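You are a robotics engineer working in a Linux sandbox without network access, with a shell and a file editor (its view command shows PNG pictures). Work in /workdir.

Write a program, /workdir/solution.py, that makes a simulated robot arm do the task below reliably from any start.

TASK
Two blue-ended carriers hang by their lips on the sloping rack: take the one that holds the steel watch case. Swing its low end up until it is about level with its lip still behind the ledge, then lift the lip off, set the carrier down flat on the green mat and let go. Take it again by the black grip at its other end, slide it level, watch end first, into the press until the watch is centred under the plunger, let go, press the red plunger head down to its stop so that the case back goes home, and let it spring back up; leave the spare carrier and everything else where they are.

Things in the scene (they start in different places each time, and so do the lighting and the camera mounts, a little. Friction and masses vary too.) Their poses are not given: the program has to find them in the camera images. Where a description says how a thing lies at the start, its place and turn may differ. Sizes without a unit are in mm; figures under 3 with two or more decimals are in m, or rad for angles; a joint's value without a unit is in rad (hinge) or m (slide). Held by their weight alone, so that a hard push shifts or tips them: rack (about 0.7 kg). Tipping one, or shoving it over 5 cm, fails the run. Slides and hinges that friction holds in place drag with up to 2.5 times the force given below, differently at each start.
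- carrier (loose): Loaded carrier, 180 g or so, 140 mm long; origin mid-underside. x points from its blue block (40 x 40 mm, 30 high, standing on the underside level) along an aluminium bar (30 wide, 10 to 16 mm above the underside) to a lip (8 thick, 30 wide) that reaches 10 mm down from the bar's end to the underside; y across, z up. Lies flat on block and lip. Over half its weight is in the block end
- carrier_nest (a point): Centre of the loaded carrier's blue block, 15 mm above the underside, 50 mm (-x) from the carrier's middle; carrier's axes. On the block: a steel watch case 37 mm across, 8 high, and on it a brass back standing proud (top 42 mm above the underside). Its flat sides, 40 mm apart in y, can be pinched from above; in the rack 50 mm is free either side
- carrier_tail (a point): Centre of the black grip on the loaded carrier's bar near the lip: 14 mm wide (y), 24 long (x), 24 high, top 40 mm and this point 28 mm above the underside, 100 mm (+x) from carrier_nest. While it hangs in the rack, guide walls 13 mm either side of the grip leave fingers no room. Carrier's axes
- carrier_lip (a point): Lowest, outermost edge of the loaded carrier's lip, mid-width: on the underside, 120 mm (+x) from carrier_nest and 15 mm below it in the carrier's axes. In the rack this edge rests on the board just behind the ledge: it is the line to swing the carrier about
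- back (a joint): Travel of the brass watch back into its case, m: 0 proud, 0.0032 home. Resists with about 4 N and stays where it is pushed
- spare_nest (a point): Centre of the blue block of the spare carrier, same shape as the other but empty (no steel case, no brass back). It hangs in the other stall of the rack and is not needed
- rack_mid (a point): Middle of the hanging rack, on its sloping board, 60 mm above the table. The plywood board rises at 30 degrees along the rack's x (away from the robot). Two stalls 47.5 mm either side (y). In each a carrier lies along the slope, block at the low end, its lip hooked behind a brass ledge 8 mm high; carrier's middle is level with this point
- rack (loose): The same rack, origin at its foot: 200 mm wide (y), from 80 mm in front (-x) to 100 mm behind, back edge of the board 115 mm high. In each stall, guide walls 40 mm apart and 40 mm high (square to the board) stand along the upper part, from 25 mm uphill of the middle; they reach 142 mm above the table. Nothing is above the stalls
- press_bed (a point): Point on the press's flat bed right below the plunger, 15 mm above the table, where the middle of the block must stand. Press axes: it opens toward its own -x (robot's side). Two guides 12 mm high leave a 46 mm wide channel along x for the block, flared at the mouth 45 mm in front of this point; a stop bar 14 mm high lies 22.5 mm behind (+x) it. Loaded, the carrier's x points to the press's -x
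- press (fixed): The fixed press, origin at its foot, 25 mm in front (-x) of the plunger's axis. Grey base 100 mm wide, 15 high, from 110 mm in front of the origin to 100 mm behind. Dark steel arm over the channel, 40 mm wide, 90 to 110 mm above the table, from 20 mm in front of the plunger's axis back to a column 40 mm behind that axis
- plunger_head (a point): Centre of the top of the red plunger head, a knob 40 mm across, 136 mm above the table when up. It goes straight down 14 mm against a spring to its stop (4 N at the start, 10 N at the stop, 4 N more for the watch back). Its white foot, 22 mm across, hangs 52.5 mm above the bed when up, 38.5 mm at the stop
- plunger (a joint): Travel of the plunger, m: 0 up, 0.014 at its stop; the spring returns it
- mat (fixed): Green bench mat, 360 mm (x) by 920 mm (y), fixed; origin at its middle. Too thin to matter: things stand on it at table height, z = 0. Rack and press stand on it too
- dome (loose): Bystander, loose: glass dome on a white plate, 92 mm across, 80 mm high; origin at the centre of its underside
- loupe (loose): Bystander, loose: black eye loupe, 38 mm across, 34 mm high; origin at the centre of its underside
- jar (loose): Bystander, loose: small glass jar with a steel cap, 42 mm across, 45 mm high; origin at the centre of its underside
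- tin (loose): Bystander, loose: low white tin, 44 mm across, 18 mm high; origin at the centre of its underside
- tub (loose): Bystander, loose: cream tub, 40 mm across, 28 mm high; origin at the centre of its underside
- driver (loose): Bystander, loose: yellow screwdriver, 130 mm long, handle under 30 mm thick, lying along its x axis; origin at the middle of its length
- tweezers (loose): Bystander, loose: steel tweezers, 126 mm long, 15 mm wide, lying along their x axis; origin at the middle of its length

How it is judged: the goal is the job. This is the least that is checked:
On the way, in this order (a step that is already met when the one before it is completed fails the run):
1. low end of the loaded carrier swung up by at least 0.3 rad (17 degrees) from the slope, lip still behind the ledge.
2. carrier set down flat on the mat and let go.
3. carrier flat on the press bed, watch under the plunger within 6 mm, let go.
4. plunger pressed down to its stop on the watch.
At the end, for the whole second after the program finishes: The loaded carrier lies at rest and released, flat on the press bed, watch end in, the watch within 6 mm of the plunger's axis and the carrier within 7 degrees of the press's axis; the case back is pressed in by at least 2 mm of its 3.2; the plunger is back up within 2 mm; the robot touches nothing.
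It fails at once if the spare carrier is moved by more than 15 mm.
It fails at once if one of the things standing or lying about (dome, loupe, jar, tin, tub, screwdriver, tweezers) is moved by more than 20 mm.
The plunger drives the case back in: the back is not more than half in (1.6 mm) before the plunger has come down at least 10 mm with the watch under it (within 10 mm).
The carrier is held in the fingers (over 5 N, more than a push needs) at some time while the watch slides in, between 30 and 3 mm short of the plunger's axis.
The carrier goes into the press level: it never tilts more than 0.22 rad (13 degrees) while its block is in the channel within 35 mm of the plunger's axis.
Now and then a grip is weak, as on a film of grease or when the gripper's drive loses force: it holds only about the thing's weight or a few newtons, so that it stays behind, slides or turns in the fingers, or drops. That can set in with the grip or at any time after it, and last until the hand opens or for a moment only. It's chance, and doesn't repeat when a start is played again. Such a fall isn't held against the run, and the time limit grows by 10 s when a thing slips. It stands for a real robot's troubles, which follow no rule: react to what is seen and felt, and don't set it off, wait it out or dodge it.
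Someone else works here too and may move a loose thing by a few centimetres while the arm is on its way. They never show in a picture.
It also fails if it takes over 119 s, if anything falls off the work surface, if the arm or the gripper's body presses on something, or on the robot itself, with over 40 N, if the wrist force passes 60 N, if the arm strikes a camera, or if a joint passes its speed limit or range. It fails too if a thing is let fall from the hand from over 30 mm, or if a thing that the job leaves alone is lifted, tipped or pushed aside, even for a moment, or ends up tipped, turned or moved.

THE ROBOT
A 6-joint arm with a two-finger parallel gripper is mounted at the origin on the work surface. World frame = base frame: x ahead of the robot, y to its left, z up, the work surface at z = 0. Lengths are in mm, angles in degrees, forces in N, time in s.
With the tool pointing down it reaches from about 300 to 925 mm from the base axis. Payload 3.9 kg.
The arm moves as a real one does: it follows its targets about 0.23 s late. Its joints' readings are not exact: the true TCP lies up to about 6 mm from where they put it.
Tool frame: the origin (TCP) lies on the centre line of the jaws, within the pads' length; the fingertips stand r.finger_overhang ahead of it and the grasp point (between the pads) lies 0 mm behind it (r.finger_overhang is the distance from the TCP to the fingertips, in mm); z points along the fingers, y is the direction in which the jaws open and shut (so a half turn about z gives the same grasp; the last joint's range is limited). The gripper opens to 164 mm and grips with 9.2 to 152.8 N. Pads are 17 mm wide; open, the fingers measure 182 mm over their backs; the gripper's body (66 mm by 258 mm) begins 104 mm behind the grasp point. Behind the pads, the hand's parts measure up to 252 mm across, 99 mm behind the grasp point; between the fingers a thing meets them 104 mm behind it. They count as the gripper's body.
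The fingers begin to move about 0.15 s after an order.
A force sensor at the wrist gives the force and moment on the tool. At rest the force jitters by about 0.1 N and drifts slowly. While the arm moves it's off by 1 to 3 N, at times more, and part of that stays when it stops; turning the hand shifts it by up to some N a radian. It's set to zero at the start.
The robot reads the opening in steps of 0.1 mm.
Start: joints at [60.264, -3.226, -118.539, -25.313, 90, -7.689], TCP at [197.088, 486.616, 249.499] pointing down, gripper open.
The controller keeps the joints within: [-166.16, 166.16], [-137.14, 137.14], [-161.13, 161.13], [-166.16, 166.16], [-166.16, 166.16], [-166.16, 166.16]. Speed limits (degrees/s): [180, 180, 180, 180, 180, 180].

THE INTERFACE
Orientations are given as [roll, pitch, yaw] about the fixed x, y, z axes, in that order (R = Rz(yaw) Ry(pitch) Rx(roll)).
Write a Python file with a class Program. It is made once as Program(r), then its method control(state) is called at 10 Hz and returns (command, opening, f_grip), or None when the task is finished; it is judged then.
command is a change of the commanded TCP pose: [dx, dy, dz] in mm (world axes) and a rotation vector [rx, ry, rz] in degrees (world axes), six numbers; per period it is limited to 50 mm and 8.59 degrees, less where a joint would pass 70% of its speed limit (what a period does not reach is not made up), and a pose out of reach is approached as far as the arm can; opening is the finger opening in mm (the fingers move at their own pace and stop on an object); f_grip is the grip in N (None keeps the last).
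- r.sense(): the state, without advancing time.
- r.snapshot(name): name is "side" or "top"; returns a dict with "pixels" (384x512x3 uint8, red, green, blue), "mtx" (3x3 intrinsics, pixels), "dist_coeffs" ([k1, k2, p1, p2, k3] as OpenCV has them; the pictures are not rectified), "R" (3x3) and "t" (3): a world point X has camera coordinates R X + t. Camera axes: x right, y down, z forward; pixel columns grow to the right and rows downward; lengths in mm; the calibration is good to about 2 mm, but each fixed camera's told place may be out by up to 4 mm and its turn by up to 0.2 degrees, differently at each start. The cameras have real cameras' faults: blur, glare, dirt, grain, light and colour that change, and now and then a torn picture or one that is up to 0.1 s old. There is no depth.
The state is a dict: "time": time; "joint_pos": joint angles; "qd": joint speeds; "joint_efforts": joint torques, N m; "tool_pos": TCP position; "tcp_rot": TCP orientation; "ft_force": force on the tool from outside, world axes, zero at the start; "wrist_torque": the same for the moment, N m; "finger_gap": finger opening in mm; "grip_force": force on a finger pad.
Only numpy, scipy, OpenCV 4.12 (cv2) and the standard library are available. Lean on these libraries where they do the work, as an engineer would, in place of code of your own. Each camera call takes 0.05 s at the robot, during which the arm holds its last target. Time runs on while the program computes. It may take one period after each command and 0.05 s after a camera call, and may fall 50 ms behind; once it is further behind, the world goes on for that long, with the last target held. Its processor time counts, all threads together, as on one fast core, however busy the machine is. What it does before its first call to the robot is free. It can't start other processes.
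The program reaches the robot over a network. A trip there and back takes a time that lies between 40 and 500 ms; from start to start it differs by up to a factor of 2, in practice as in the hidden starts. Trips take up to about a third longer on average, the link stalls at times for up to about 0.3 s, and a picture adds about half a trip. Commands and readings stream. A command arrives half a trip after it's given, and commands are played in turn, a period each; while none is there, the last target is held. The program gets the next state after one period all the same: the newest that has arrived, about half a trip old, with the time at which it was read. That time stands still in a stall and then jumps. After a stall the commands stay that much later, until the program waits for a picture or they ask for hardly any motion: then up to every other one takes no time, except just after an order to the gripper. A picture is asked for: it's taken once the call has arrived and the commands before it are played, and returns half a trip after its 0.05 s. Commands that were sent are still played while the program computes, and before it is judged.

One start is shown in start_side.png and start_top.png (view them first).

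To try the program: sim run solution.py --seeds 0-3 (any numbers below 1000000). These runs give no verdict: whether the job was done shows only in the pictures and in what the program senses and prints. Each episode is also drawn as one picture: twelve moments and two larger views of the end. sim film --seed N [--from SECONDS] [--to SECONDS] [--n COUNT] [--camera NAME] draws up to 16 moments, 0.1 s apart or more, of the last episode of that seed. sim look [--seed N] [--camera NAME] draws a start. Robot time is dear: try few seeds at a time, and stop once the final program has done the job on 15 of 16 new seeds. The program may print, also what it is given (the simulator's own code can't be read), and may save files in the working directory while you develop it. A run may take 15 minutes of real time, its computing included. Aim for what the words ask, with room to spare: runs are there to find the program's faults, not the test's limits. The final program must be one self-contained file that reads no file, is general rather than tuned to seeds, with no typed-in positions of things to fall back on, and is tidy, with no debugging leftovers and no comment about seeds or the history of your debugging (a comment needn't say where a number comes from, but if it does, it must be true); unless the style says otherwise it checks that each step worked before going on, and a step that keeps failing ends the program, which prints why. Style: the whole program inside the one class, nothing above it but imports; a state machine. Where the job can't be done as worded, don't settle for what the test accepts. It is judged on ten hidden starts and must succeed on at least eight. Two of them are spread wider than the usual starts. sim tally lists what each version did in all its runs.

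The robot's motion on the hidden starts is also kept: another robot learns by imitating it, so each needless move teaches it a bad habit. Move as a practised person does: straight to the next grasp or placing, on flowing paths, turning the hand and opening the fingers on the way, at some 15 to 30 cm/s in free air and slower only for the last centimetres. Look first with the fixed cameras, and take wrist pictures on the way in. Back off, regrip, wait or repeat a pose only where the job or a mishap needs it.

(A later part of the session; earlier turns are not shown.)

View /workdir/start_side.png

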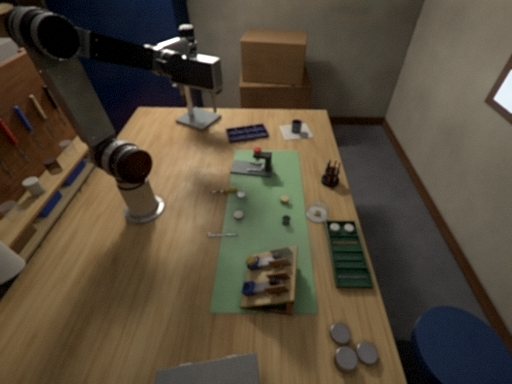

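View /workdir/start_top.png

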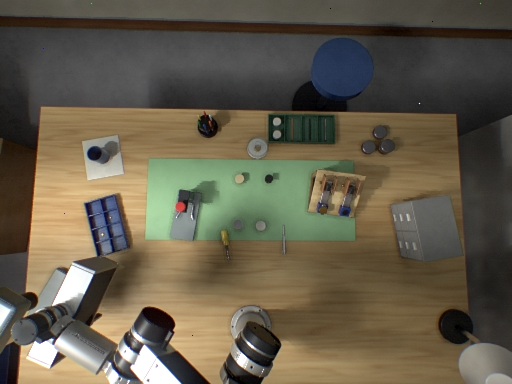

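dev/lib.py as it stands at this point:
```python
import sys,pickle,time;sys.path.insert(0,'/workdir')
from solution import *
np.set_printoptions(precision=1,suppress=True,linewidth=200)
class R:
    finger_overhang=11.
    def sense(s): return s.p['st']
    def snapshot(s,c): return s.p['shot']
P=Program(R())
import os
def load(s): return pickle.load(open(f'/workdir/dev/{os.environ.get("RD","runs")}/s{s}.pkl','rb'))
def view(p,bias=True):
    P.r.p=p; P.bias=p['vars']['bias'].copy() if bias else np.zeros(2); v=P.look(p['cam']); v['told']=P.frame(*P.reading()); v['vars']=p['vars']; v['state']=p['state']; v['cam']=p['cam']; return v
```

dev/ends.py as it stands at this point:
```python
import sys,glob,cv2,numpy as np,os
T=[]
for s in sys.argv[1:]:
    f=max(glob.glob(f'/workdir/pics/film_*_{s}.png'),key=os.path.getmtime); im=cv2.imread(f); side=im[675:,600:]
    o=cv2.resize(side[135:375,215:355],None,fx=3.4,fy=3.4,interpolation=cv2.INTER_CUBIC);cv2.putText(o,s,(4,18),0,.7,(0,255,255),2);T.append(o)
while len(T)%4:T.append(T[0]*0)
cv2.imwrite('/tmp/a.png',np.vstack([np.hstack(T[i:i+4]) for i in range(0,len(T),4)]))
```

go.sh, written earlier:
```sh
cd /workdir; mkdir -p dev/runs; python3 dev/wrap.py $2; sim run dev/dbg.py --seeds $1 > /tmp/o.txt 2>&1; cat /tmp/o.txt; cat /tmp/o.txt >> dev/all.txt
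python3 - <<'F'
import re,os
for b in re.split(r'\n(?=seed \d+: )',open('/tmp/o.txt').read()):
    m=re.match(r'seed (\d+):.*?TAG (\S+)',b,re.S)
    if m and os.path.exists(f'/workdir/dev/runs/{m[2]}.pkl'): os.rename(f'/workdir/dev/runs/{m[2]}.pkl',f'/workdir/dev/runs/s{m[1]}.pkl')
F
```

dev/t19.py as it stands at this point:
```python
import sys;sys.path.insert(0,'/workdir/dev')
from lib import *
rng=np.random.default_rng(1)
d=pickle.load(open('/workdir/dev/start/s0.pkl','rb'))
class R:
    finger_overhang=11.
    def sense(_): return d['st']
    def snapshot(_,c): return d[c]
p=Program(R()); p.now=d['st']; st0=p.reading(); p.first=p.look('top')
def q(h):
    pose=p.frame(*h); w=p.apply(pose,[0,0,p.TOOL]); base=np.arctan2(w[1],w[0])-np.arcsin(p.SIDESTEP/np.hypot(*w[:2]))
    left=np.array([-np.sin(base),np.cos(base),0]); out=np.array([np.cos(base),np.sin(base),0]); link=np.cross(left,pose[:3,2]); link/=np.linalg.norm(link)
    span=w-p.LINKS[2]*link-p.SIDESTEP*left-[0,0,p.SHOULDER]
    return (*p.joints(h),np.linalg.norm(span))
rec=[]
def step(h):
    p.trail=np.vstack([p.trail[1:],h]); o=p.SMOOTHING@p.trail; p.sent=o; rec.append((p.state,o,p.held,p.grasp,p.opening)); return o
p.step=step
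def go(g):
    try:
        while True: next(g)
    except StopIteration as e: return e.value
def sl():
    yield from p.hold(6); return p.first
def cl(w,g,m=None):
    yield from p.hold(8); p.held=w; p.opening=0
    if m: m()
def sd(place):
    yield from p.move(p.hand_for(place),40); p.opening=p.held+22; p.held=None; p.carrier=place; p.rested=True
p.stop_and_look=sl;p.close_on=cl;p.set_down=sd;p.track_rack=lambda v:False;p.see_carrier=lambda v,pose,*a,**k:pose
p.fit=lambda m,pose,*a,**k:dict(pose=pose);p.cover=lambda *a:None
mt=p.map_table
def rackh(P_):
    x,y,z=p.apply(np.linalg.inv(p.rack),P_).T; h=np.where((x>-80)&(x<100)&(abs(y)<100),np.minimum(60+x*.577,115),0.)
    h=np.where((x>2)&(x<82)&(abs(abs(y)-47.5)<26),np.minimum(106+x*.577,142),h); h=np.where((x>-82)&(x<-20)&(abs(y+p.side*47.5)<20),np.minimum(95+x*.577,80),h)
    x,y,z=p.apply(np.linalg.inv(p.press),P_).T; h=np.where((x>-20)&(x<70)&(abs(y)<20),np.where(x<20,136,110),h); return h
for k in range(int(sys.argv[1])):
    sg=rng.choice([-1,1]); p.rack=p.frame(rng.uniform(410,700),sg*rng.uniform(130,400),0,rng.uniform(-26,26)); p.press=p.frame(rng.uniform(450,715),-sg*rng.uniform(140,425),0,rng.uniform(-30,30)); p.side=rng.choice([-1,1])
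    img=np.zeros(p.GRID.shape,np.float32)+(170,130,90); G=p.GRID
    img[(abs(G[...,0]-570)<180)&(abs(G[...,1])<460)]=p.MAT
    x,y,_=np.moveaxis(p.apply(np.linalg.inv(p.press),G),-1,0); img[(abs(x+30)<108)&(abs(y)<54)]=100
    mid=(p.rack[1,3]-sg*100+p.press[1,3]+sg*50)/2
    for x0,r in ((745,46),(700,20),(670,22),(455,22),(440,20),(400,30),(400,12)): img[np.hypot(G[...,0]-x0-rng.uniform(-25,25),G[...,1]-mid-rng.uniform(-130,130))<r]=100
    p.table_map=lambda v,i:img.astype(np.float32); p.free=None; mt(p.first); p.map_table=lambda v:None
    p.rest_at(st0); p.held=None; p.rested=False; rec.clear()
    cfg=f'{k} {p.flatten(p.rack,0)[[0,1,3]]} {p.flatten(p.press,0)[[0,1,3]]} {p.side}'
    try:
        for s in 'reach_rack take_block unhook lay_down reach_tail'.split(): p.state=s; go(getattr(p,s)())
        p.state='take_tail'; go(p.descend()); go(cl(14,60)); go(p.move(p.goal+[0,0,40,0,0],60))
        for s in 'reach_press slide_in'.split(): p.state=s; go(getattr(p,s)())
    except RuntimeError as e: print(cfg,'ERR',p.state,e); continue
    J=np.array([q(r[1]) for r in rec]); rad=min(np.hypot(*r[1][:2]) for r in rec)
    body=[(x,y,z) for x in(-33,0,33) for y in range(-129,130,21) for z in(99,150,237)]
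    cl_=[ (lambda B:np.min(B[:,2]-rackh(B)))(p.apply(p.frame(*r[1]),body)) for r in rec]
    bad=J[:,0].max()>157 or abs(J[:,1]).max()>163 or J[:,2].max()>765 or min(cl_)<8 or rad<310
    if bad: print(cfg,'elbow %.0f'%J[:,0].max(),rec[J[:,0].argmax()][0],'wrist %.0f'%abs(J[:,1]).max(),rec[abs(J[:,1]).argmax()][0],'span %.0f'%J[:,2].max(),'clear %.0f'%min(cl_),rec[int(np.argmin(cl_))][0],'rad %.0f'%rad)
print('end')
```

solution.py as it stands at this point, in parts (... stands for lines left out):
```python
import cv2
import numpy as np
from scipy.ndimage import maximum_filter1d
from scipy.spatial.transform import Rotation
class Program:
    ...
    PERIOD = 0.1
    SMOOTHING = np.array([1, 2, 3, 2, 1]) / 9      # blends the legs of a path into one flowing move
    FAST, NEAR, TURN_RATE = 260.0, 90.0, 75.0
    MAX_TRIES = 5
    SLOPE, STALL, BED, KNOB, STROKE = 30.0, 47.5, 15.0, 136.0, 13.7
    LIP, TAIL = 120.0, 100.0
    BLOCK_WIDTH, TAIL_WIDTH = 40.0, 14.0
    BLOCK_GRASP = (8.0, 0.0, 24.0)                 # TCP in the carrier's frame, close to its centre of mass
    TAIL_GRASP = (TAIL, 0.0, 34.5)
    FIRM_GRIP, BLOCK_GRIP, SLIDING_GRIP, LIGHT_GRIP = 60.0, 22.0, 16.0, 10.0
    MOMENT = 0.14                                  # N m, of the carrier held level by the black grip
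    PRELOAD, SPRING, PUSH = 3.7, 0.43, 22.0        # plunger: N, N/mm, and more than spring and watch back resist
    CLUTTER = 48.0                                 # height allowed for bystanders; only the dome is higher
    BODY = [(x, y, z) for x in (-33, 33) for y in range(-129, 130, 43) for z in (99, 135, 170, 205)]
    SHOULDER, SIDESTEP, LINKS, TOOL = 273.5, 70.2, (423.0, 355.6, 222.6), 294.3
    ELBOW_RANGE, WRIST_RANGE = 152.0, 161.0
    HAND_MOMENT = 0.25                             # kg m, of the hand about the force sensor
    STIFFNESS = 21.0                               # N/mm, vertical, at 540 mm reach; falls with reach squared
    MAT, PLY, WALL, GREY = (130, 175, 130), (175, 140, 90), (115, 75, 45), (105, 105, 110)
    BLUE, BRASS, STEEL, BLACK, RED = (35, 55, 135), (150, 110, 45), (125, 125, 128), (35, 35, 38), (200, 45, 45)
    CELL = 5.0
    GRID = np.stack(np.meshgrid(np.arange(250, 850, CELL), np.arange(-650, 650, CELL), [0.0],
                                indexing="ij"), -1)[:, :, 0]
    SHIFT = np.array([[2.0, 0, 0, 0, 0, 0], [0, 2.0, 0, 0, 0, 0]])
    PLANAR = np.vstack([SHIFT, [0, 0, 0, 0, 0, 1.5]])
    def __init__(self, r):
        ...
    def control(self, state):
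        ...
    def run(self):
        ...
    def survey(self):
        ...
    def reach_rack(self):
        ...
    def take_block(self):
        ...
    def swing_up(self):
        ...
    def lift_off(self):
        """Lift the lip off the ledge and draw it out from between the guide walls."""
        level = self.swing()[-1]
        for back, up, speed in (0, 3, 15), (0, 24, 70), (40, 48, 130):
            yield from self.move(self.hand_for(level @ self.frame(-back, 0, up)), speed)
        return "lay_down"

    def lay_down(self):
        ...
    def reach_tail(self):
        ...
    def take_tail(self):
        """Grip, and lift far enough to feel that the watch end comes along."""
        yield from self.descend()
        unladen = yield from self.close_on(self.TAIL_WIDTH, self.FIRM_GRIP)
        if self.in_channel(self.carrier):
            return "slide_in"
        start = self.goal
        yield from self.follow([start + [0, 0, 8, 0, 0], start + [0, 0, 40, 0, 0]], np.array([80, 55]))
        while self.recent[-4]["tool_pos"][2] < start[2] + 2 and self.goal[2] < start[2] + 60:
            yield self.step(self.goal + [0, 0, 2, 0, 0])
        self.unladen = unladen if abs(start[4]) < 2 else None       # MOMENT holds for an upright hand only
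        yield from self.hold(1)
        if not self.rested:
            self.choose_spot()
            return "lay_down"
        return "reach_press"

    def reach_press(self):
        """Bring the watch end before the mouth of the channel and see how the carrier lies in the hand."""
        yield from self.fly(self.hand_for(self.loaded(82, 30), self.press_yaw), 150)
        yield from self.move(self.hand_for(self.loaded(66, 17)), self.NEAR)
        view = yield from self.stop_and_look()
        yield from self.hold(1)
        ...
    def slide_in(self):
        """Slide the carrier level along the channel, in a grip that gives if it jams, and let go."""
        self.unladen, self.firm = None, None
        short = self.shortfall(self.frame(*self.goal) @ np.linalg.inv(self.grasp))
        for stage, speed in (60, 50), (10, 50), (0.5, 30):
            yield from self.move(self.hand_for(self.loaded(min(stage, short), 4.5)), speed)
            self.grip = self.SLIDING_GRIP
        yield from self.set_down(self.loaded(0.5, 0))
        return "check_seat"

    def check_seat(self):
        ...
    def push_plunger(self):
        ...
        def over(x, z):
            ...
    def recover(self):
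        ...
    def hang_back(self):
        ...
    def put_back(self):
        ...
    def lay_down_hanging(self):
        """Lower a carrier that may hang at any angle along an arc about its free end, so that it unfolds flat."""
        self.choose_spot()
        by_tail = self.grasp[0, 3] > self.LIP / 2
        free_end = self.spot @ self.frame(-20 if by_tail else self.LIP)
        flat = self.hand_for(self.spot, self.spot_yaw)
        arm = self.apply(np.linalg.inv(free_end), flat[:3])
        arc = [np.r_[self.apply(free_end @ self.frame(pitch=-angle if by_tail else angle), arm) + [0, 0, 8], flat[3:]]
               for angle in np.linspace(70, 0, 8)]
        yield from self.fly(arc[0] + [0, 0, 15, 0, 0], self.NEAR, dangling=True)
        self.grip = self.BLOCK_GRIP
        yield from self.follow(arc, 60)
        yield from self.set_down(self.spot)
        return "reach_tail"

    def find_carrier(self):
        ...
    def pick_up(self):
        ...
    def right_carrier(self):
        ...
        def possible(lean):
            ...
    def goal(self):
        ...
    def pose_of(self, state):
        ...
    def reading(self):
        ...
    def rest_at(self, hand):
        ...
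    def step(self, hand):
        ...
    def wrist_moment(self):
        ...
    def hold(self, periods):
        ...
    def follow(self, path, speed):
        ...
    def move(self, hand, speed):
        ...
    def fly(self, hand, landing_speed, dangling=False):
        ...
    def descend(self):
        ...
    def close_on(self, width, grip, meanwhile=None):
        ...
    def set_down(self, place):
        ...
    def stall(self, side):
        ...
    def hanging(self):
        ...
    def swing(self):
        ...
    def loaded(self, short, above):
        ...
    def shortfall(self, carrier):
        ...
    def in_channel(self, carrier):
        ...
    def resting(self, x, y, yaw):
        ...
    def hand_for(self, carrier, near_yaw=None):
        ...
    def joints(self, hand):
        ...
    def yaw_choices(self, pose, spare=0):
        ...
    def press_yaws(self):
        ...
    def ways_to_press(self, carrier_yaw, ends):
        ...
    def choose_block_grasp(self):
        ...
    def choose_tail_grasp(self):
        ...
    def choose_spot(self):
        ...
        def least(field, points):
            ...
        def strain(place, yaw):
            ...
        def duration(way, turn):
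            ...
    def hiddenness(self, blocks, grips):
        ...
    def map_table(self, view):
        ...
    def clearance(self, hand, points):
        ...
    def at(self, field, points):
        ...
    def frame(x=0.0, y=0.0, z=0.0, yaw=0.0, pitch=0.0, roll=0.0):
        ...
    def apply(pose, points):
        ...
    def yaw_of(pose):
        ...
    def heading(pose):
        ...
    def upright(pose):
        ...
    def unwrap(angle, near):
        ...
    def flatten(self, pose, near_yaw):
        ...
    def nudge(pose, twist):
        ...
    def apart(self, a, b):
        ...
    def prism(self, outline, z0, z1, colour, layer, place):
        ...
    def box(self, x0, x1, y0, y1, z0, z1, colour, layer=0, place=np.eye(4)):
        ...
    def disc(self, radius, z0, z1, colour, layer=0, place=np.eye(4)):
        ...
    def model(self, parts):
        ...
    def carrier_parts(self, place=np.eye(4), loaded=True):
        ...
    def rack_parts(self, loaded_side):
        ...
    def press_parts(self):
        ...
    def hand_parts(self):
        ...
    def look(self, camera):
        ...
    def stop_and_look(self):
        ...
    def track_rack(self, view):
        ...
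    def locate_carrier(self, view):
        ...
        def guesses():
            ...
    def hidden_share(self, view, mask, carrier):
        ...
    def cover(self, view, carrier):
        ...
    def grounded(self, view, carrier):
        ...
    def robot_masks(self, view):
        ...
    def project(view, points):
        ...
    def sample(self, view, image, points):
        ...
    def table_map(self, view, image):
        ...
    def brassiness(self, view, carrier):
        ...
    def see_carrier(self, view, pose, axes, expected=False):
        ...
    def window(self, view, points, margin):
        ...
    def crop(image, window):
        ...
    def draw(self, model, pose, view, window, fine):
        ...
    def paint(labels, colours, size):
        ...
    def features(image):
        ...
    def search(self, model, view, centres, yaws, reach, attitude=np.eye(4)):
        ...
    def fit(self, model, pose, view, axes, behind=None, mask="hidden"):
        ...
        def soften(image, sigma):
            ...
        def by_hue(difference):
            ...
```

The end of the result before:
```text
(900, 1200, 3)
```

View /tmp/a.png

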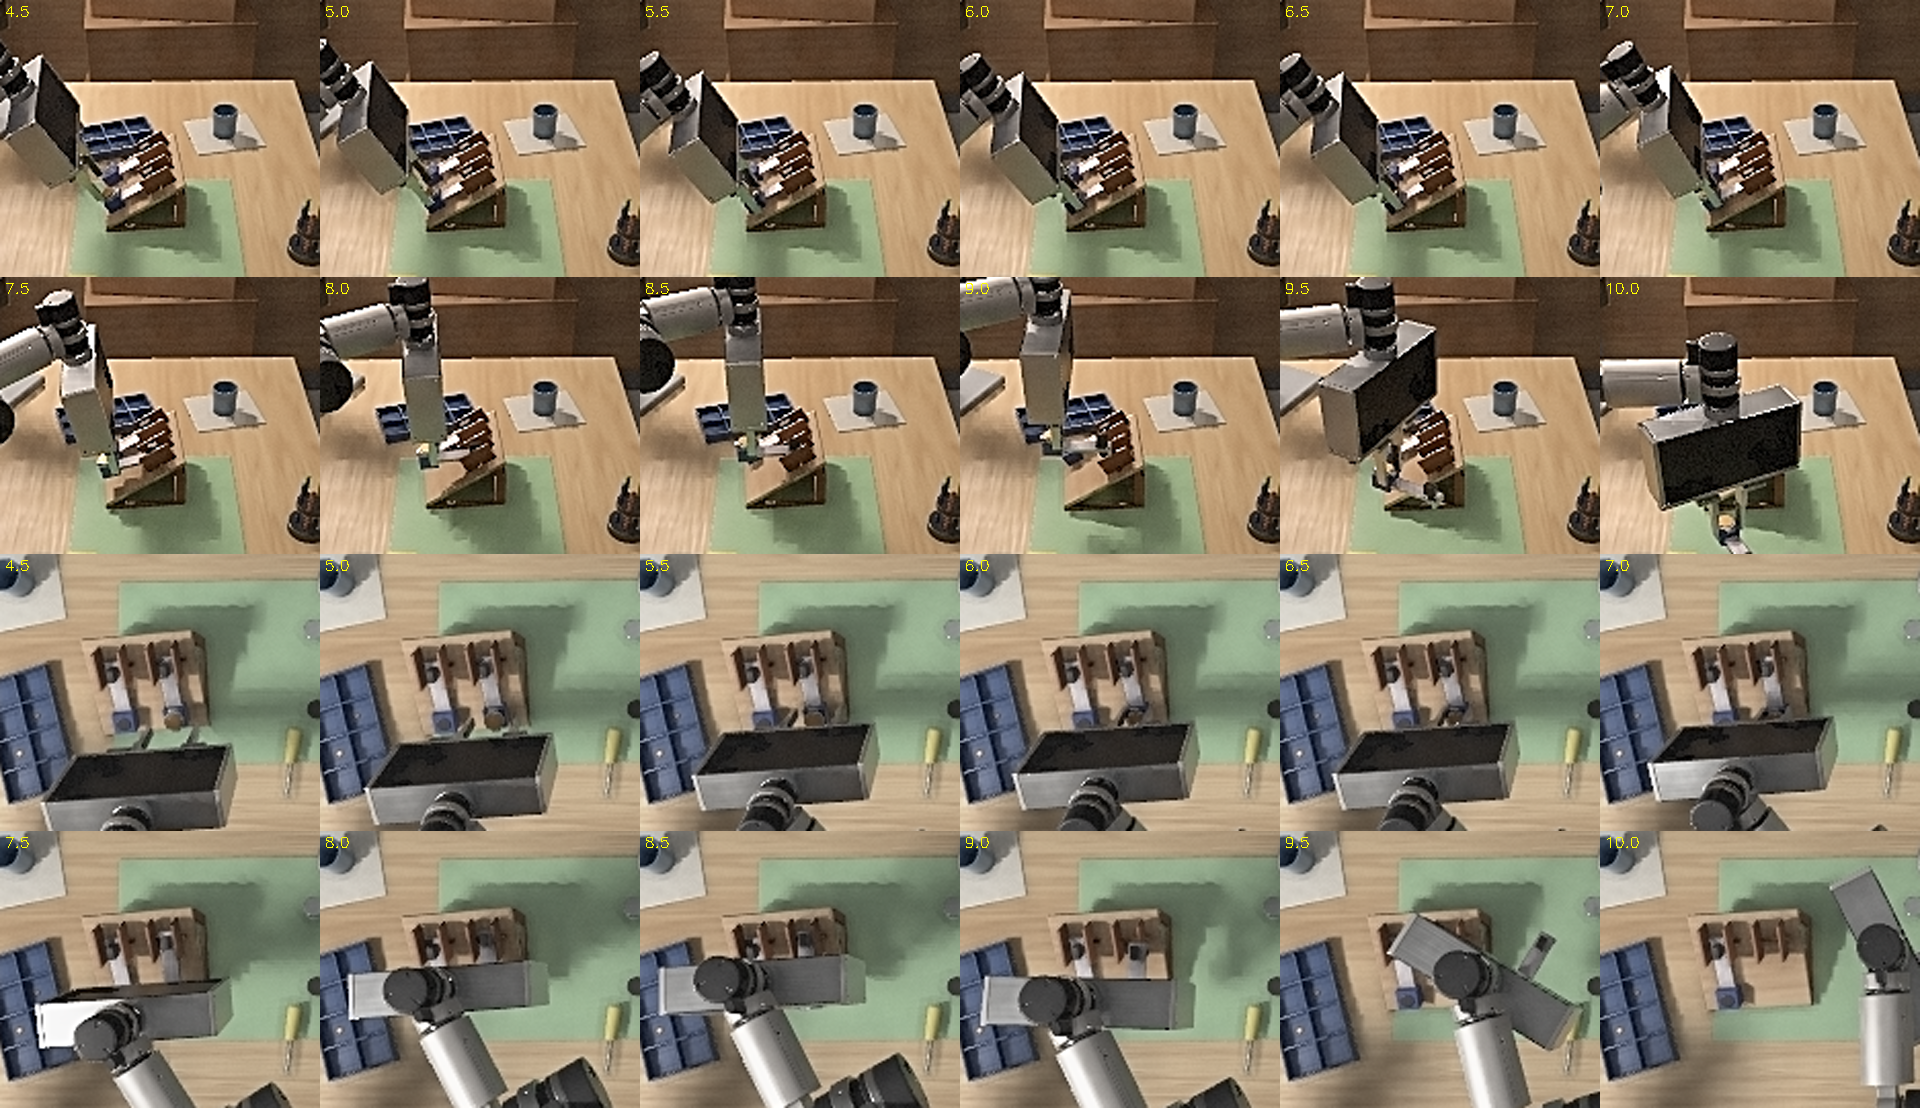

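```bash
cd /workdir/dev && cat > t32.py <<'E'
from lib import *
for s in sys.argv[1:]:
    d=load(s);v=[p for p in d['pics'] if p['state']=='reach_rack'][-1]['vars'];L=d['log']
    i=[k for k,l in enumerate(L) if l['state']=='lay_down' and L[k-1]['state']!='lay_down'][-1]
    S=[l['st'] for l in L[i-5:i+18]];t=np.array([a['time'] for a in S]);pts=[]
    for a in S:
        h=P.pose_of(a);h[:2,3]+=L[i]['bias'];pts.append(P.apply(np.linalg.inv(v['rack'])@h@np.linalg.inv(v['grasp']),[(120,0,0)])[0])
    pts=np.array(pts);tt=np.arange(t[0],t[-1],.01);q=np.array([np.interp(tt,t,c) for c in pts.T]).T;y=np.abs(q[:,1]-q[0,1])
    print(s,['%.0f'%(q[k,2]-2.5-(106+q[k,0]*.577)) for k in(np.argmax(y>m) for m in(2,5))],end='; ')
E
python3 t32.py 100 101 102 103 104 105 107 3 4 6 7
```

```text
100 ['7', '12']; 101 ['5', '11']; 102 ['3', '11']; 103 ['3', '10']; 104 ['2', '8']; 105 ['-1', '6']; 107 ['1', '9']; 3 ['5', '10']; 4 ['6', '11']; 6 ['6', '12']; 7 ['0', '6'];
```

```bash
cd /workdir && cp solution.py dev/v4.py && python3 - <<'E'
s=open('solution.py').read()
def rep(a,b,n=1):
    global s
    assert s.count(a)==n,(a,s.count(a))
    s=s.replace(a,b)
rep('''        """Lift the lip off the ledge and draw it out from between the guide walls."""''','''        """Lift the lip off the ledge and draw it out, so far that the lagging arm turns away above the walls."""''')
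rep("(0, 3, 15), (0, 24, 70), (40, 48, 130):","(0, 3, 15), (0, 24, 70), (22, 48, 140), (45, 58, 85):")
rep('''        self.grip = self.BLOCK_GRIP
        yield from self.follow(arc, 60)''','''        self.grip = self.SLIDING_GRIP
        yield from self.follow(arc, 60)''')
open('solution.py','w').write(s)
E
awk 'length>120' solution.py; sed -i 's/take_block unhook lay_down/take_block swing_up lift_off lay_down/' dev/t19.py; OMP_NUM_THREADS=1 python3 dev/t19.py 200
cat > dev/inj.py <<'E'

Logged=Program
class Program(Logged):
    n=0;phase=0
    def control(s,st):
        out=super().control(st)
        if out is None: return None
        if s.state=='reach_press' and s.phase==0:
            s.n+=1
            if s.n in(8,9,10): return out[0],14.1,9.2
        if s.state=='recover': s.phase=2
        return out
E
bash dev/go.sh 413 dev/inj.py | grep -v -e TAG -e printed; sim tally | tail -2; cd dev; python3 t32.py 413
```

```text
end
seed 413: ran (44.93 s, 0.85 s of it while the program computed)
  peaks (forces smoothed over 0.04 s; joint_speed as a share of its limit): {'wrist_N': 34.89, 'joint_speed': 0.5}
    0.0 reach_rack [198.9 484.7 247.6  67.4  -0.2]
    3.2 take_block [420.2 322.5  99.3   3.9 -30. ]
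    6.0 swing_up [457.2 325.8  60.4   3.9 -29.7]
    7.2 lift_off [454.  325.6 115.    3.9  -3. ]
    8.2 lay_down [419.5 320.4 175.1   3.1   0. ]
    12.4 reach_tail [ 537.8  -67.7   23.1 -106.1    0. ]
    14.0 take_tail [ 514.1 -156.6   64.5 -106.1    0. ]
    17.6 reach_press [ 512.1 -159.3   84.7 -107.     0. ]
    18.7 s, reach_press: the grip has weakened
    18.7 recover [ 459.2 -287.4   82.3 -174.9    0. ]
    19.8 lay_down_hanging [ 463.7 -288.7   74.7 -175.8    0. ]
    26.1 reach_tail [ 420.3 -407.2   35.  -175.8    0. ]
    26.9 take_tail [ 416.6 -410.    65.  -175.8    0. ]
    30.7 reach_press [ 423.7 -409.2   84.7 -175.8    0. ]
    33.1 slide_in [ 471.  -289.5   66.  -175.8    0. ]
    36.7 check_seat [ 537.5 -284.5   48.9 -175.8    0. ]
    37.8 push_plunger [ 538.1 -284.4   72.1 -175.8    0. ]
    Done: the case back is pressed home.
    43.1 done [ 637.3 -276.1  182.  -175.8    0. ]
    PEAK {'reach_rack': 2, 'take_block': 1, 'swing_up': 6, 'lift_off': 2, 'lay_down': 8, 'reach_tail': 21, 'take_tail': 5, 'reach_press': 3, 'recover': 9, 'lay_down_hanging': 13, 'slide_in': 8, 'check_seat': 10, 'push_plunger': 34, 'done': 5}
    WM [15, 15, 14, 14, 14, 13, 14, 14, 14, 14, 14, 13, 14, 14, 13, 13, 13, 13, 13, 13, 14, 14, 14, 14, 14, 14, 14, 13, 12]
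seed 413 drawn, picture: /workdir/pics/film_81_413.png
1 run
version 15, dev/dbg.py: 1 runs, on seeds 413; peak wrist force 35 N, highest fall 0 mm, largest shift of a thing to be left alone 0 mm
The program as it stands hasn't run.
413 ['17', '23'];
```

```bash
cd /workdir && md5sum solution.py; for r in 500-503 504-507; do sim run solution.py --seeds $r | grep -v -e printed -e drawn; sim tally | tail -1; done; python3 dev/ends.py 500 501 502 503 504 505 506 507
```

View /tmp/a.png

```text
1c4fc3b0f05c162598464c6210ee6c96  solution.py
seed 500: ran (33.72 s, 0.71 s of it while the program computed)
  peaks (forces smoothed over 0.04 s; joint_speed as a share of its limit): {'wrist_N': 33.28, 'joint_speed': 0.4}
    Done: the case back is pressed home.
seed 501: ran (31.1 s, 0.78 s of it while the program computed)
  peaks (forces smoothed over 0.04 s; joint_speed as a share of its limit): {'wrist_N': 33.19, 'joint_speed': 0.48}
    Done: the case back is pressed home.
seed 502: ran (32.64 s, 0.79 s of it while the program computed)
  peaks (forces smoothed over 0.04 s; joint_speed as a share of its limit): {'wrist_N': 32.24, 'joint_speed': 0.33}
    Done: the case back is pressed home.
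seed 503: ran (34.5 s, 0.64 s of it while the program computed)
  peaks (forces smoothed over 0.04 s; joint_speed as a share of its limit): {'wrist_N': 35.38, 'joint_speed': 0.33}
    Done: the case back is pressed home.
4 run
version 16, solution.py as it stands: 4 runs, on seeds 500-503; peak wrist force 35 N, highest fall 0 mm, largest shift of a thing to be left alone 0 mm
seed 504: ran (34.87 s, 0.79 s of it while the program computed)
  peaks (forces smoothed over 0.04 s; joint_speed as a share of its limit): {'wrist_N': 33.19, 'joint_speed': 0.38}
    Done: the case back is pressed home.
seed 505: ran (36.23 s, 0.73 s of it while the program computed)
  peaks (forces smoothed over 0.04 s; joint_speed as a share of its limit): {'wrist_N': 33.93, 'joint_speed': 0.33}
    Done: the case back is pressed home.
seed 506: ran (30.67 s, 0.68 s of it while the program computed)
  peaks (forces smoothed over 0.04 s; joint_speed as a share of its limit): {'wrist_N': 32.17, 'joint_speed': 0.36}
    Done: the case back is pressed home.
seed 507: ran (31.92 s, 0.62 s of it while the program computed)
  peaks (forces smoothed over 0.04 s; joint_speed as a share of its limit): {'wrist_N': 34.97, 'joint_speed': 0.45}
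    Done: the case back is pressed home.
4 run
version 16, solution.py as it stands: 8 runs, on seeds 500-507; peak wrist force 35 N, highest fall 0 mm, largest shift of a thing to be left alone 0 mm
```

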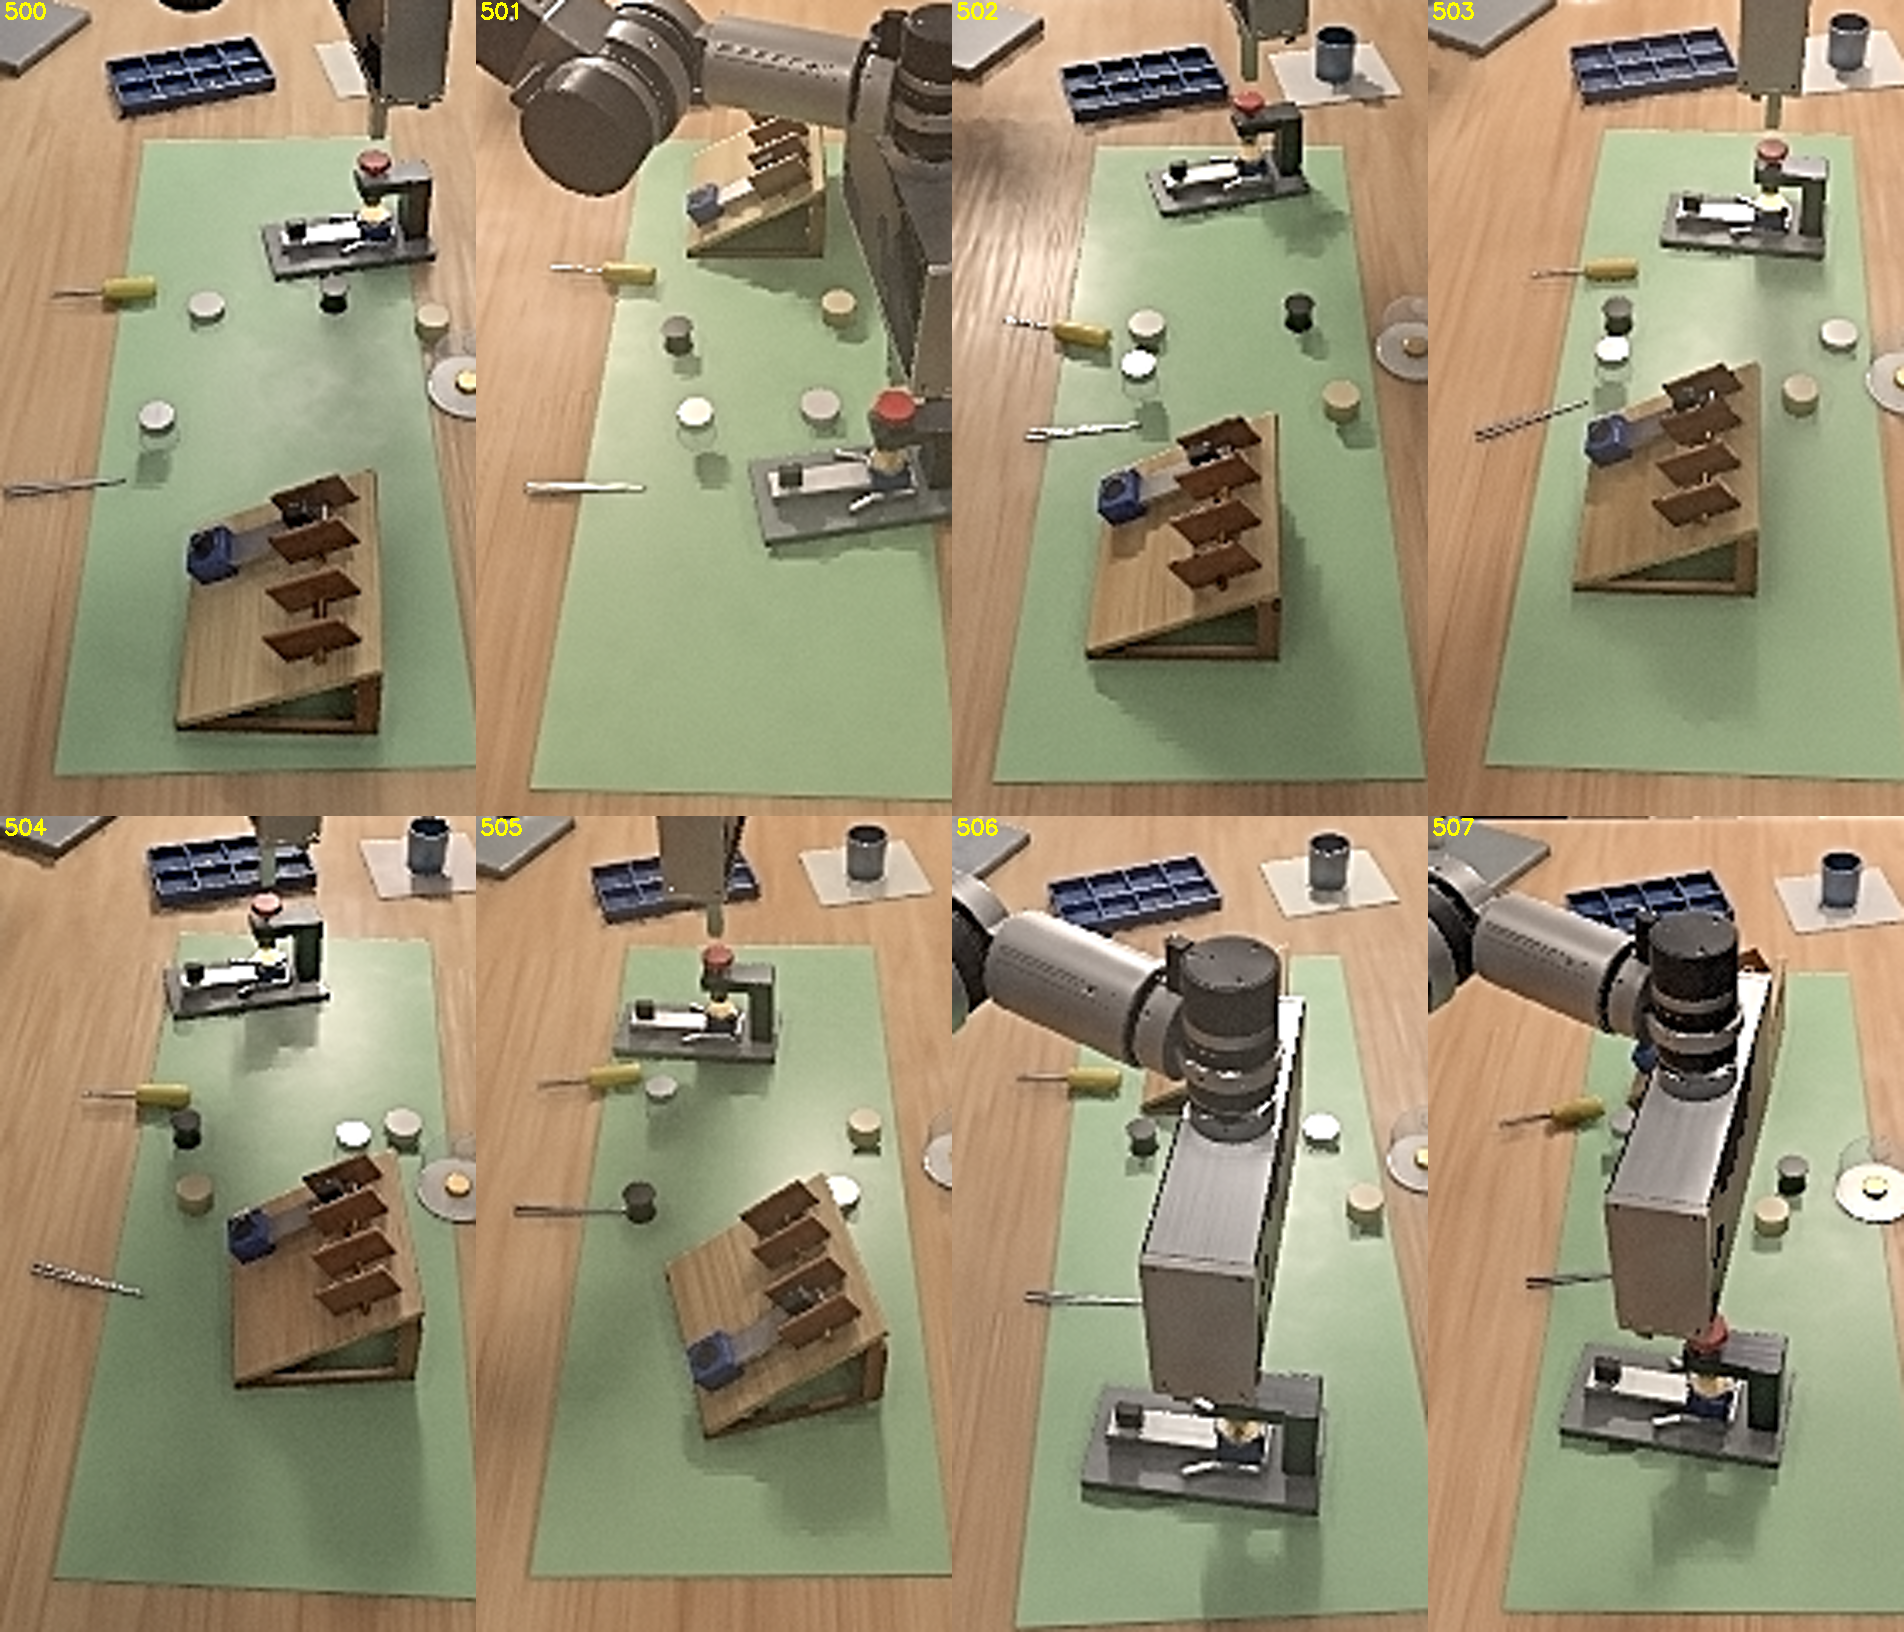

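```bash
cd /workdir && for r in 508-511 512-515; do sim run solution.py --seeds $r | grep -v -e printed -e drawn; sim tally | tail -1; done; python3 dev/ends.py 508 509 510 511 512 513 514 515; md5sum solution.py
```

View /tmp/a.png

```text
seed 508: ran (42.24 s, 0.64 s of it while the program computed)
  peaks (forces smoothed over 0.04 s; joint_speed as a share of its limit): {'wrist_N': 32.95, 'joint_speed': 0.4}
    17.9 s, take_tail: the grip has weakened
    Done: the case back is pressed home.
seed 509: ran (36.3 s, 0.84 s of it while the program computed)
  peaks (forces smoothed over 0.04 s; joint_speed as a share of its limit): {'wrist_N': 34.11, 'joint_speed': 0.37}
    Done: the case back is pressed home.
seed 510: ran (34.16 s, 0.72 s of it while the program computed)
  peaks (forces smoothed over 0.04 s; joint_speed as a share of its limit): {'wrist_N': 33.65, 'joint_speed': 0.37}
    Done: the case back is pressed home.
seed 511: ran (35.73 s, 0.7 s of it while the program computed)
  peaks (forces smoothed over 0.04 s; joint_speed as a share of its limit): {'wrist_N': 34.95, 'joint_speed': 0.48}
    Done: the case back is pressed home.
4 run
version 16, solution.py as it stands: 12 runs, on seeds 500-511; peak wrist force 35 N, highest fall 0 mm, largest shift of a thing to be left alone 0 mm
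seed 512: ran (34.2 s, 0.82 s of it while the program computed)
  peaks (forces smoothed over 0.04 s; joint_speed as a share of its limit): {'wrist_N': 37.27, 'joint_speed': 0.4}
    Done: the case back is pressed home.
seed 513: ran (33.87 s, 0.77 s of it while the program computed)
  peaks (forces smoothed over 0.04 s; joint_speed as a share of its limit): {'wrist_N': 32.62, 'joint_speed': 0.36}
    Done: the case back is pressed home.
seed 514: ran (34.68 s, 0.82 s of it while the program computed)
  peaks (forces smoothed over 0.04 s; joint_speed as a share of its limit): {'wrist_N': 33.78, 'joint_speed': 0.35}
    Done: the case back is pressed home.
seed 515: ran (38.79 s, 0.74 s of it while the program computed)
  peaks (forces smoothed over 0.04 s; joint_speed as a share of its limit): {'wrist_N': 32.77, 'joint_speed': 0.32}
    Done: the case back is pressed home.
4 run
version 16, solution.py as it stands: 16 runs, on seeds 500-515; peak wrist force 37 N, highest fall 0 mm, largest shift of a thing to be left alone 0 mm
1c4fc3b0f05c162598464c6210ee6c96  solution.py
```

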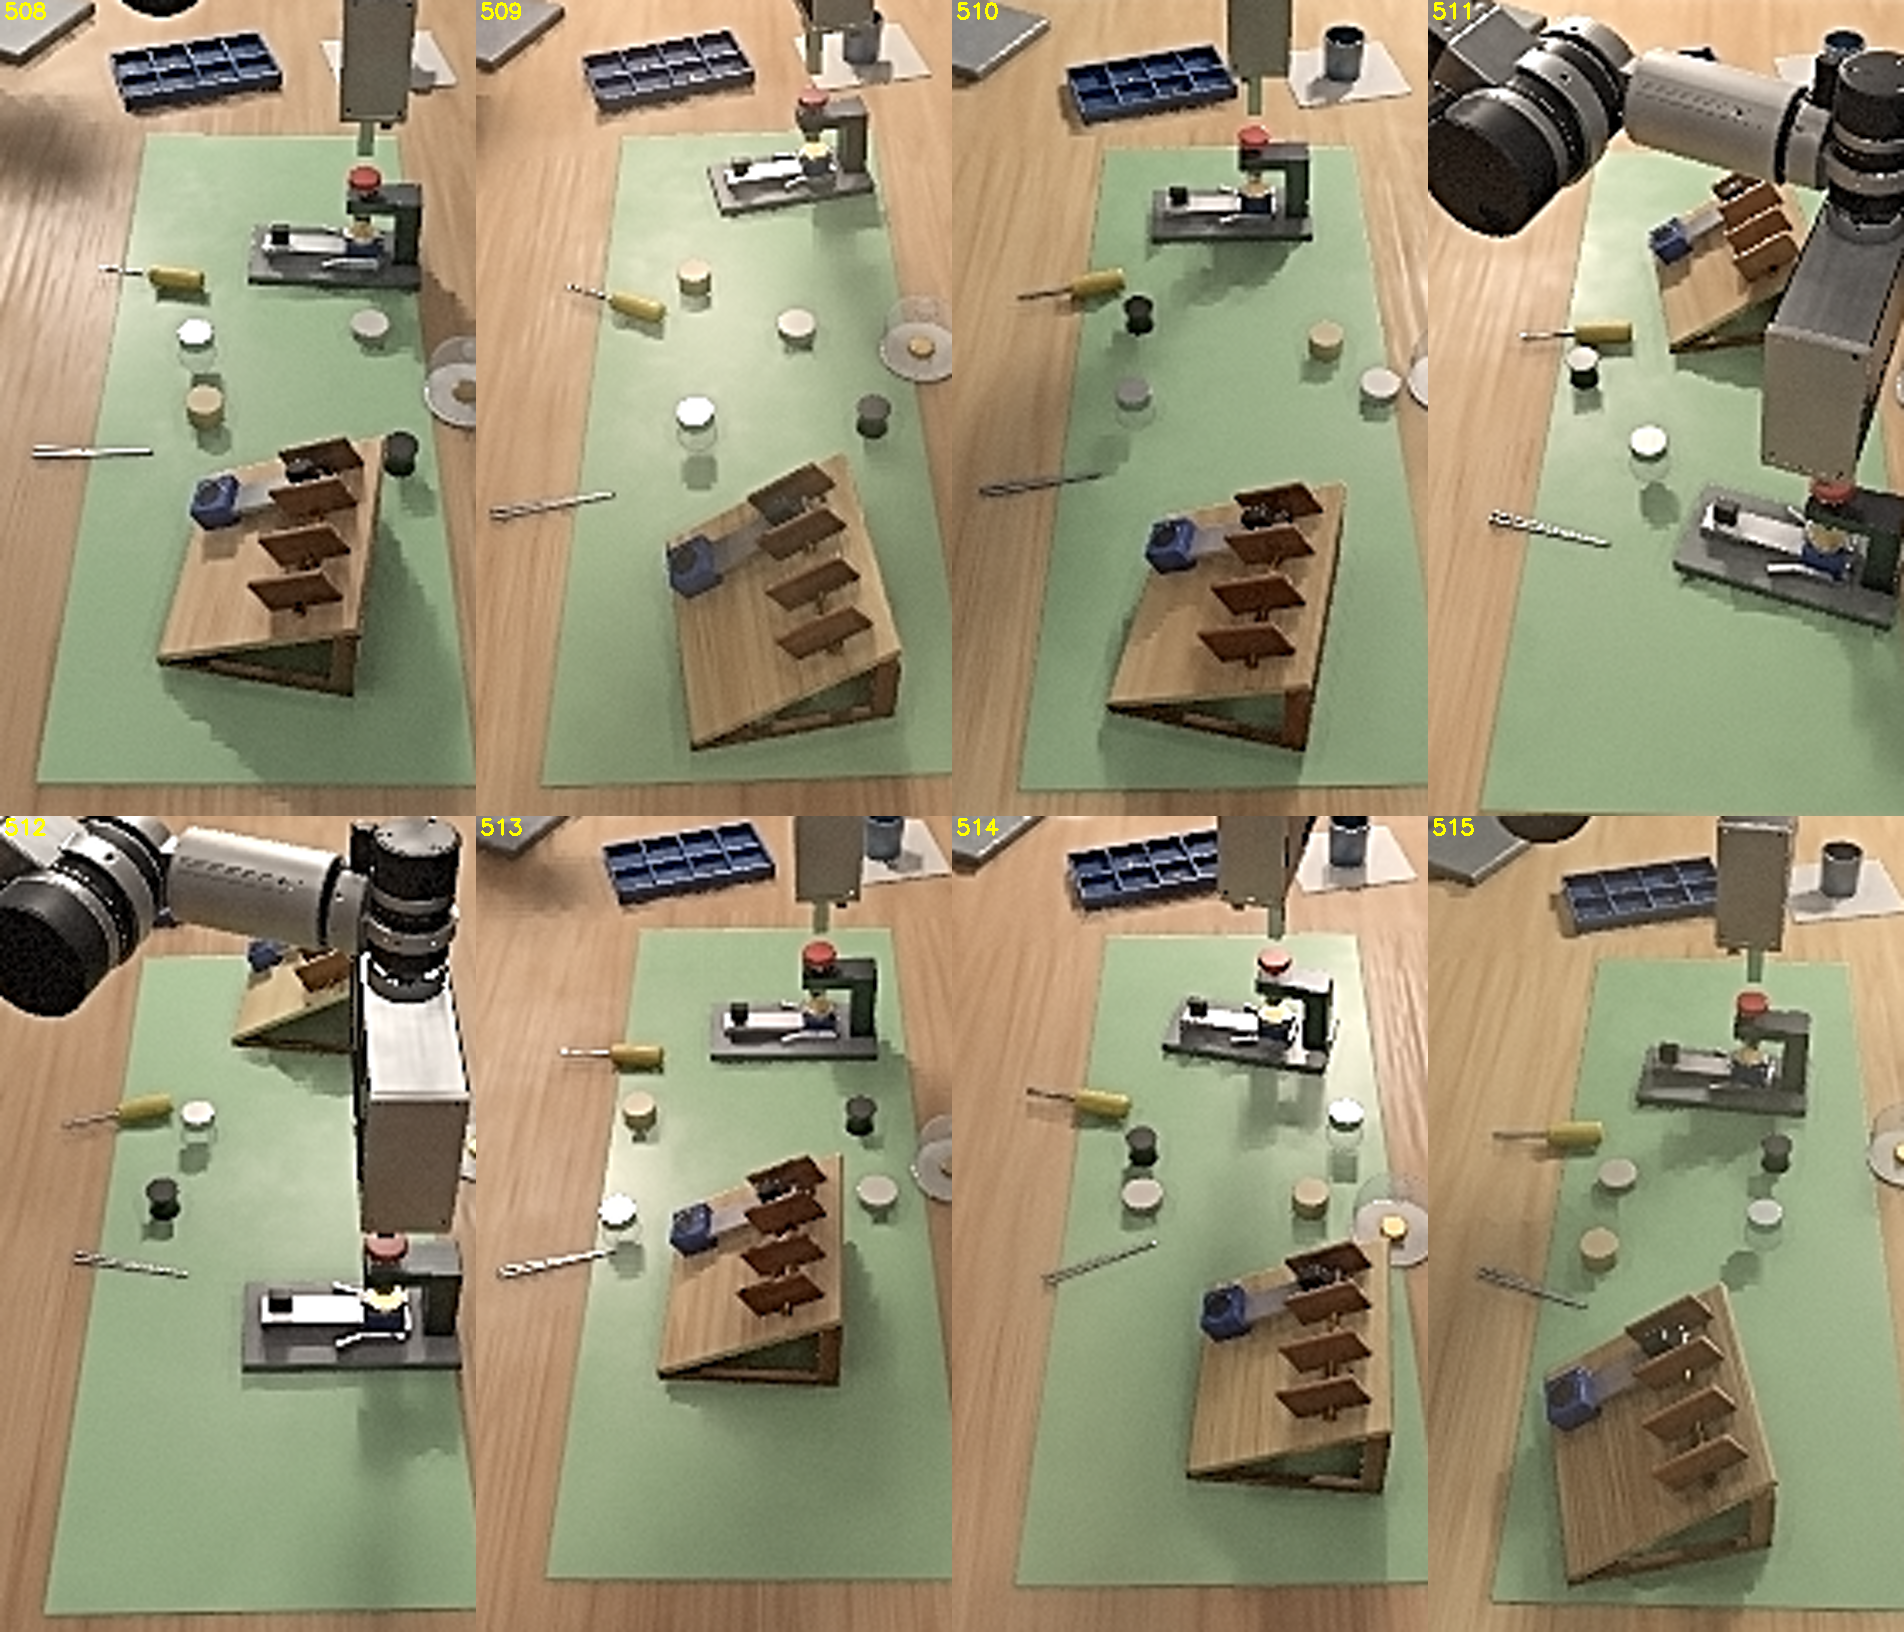

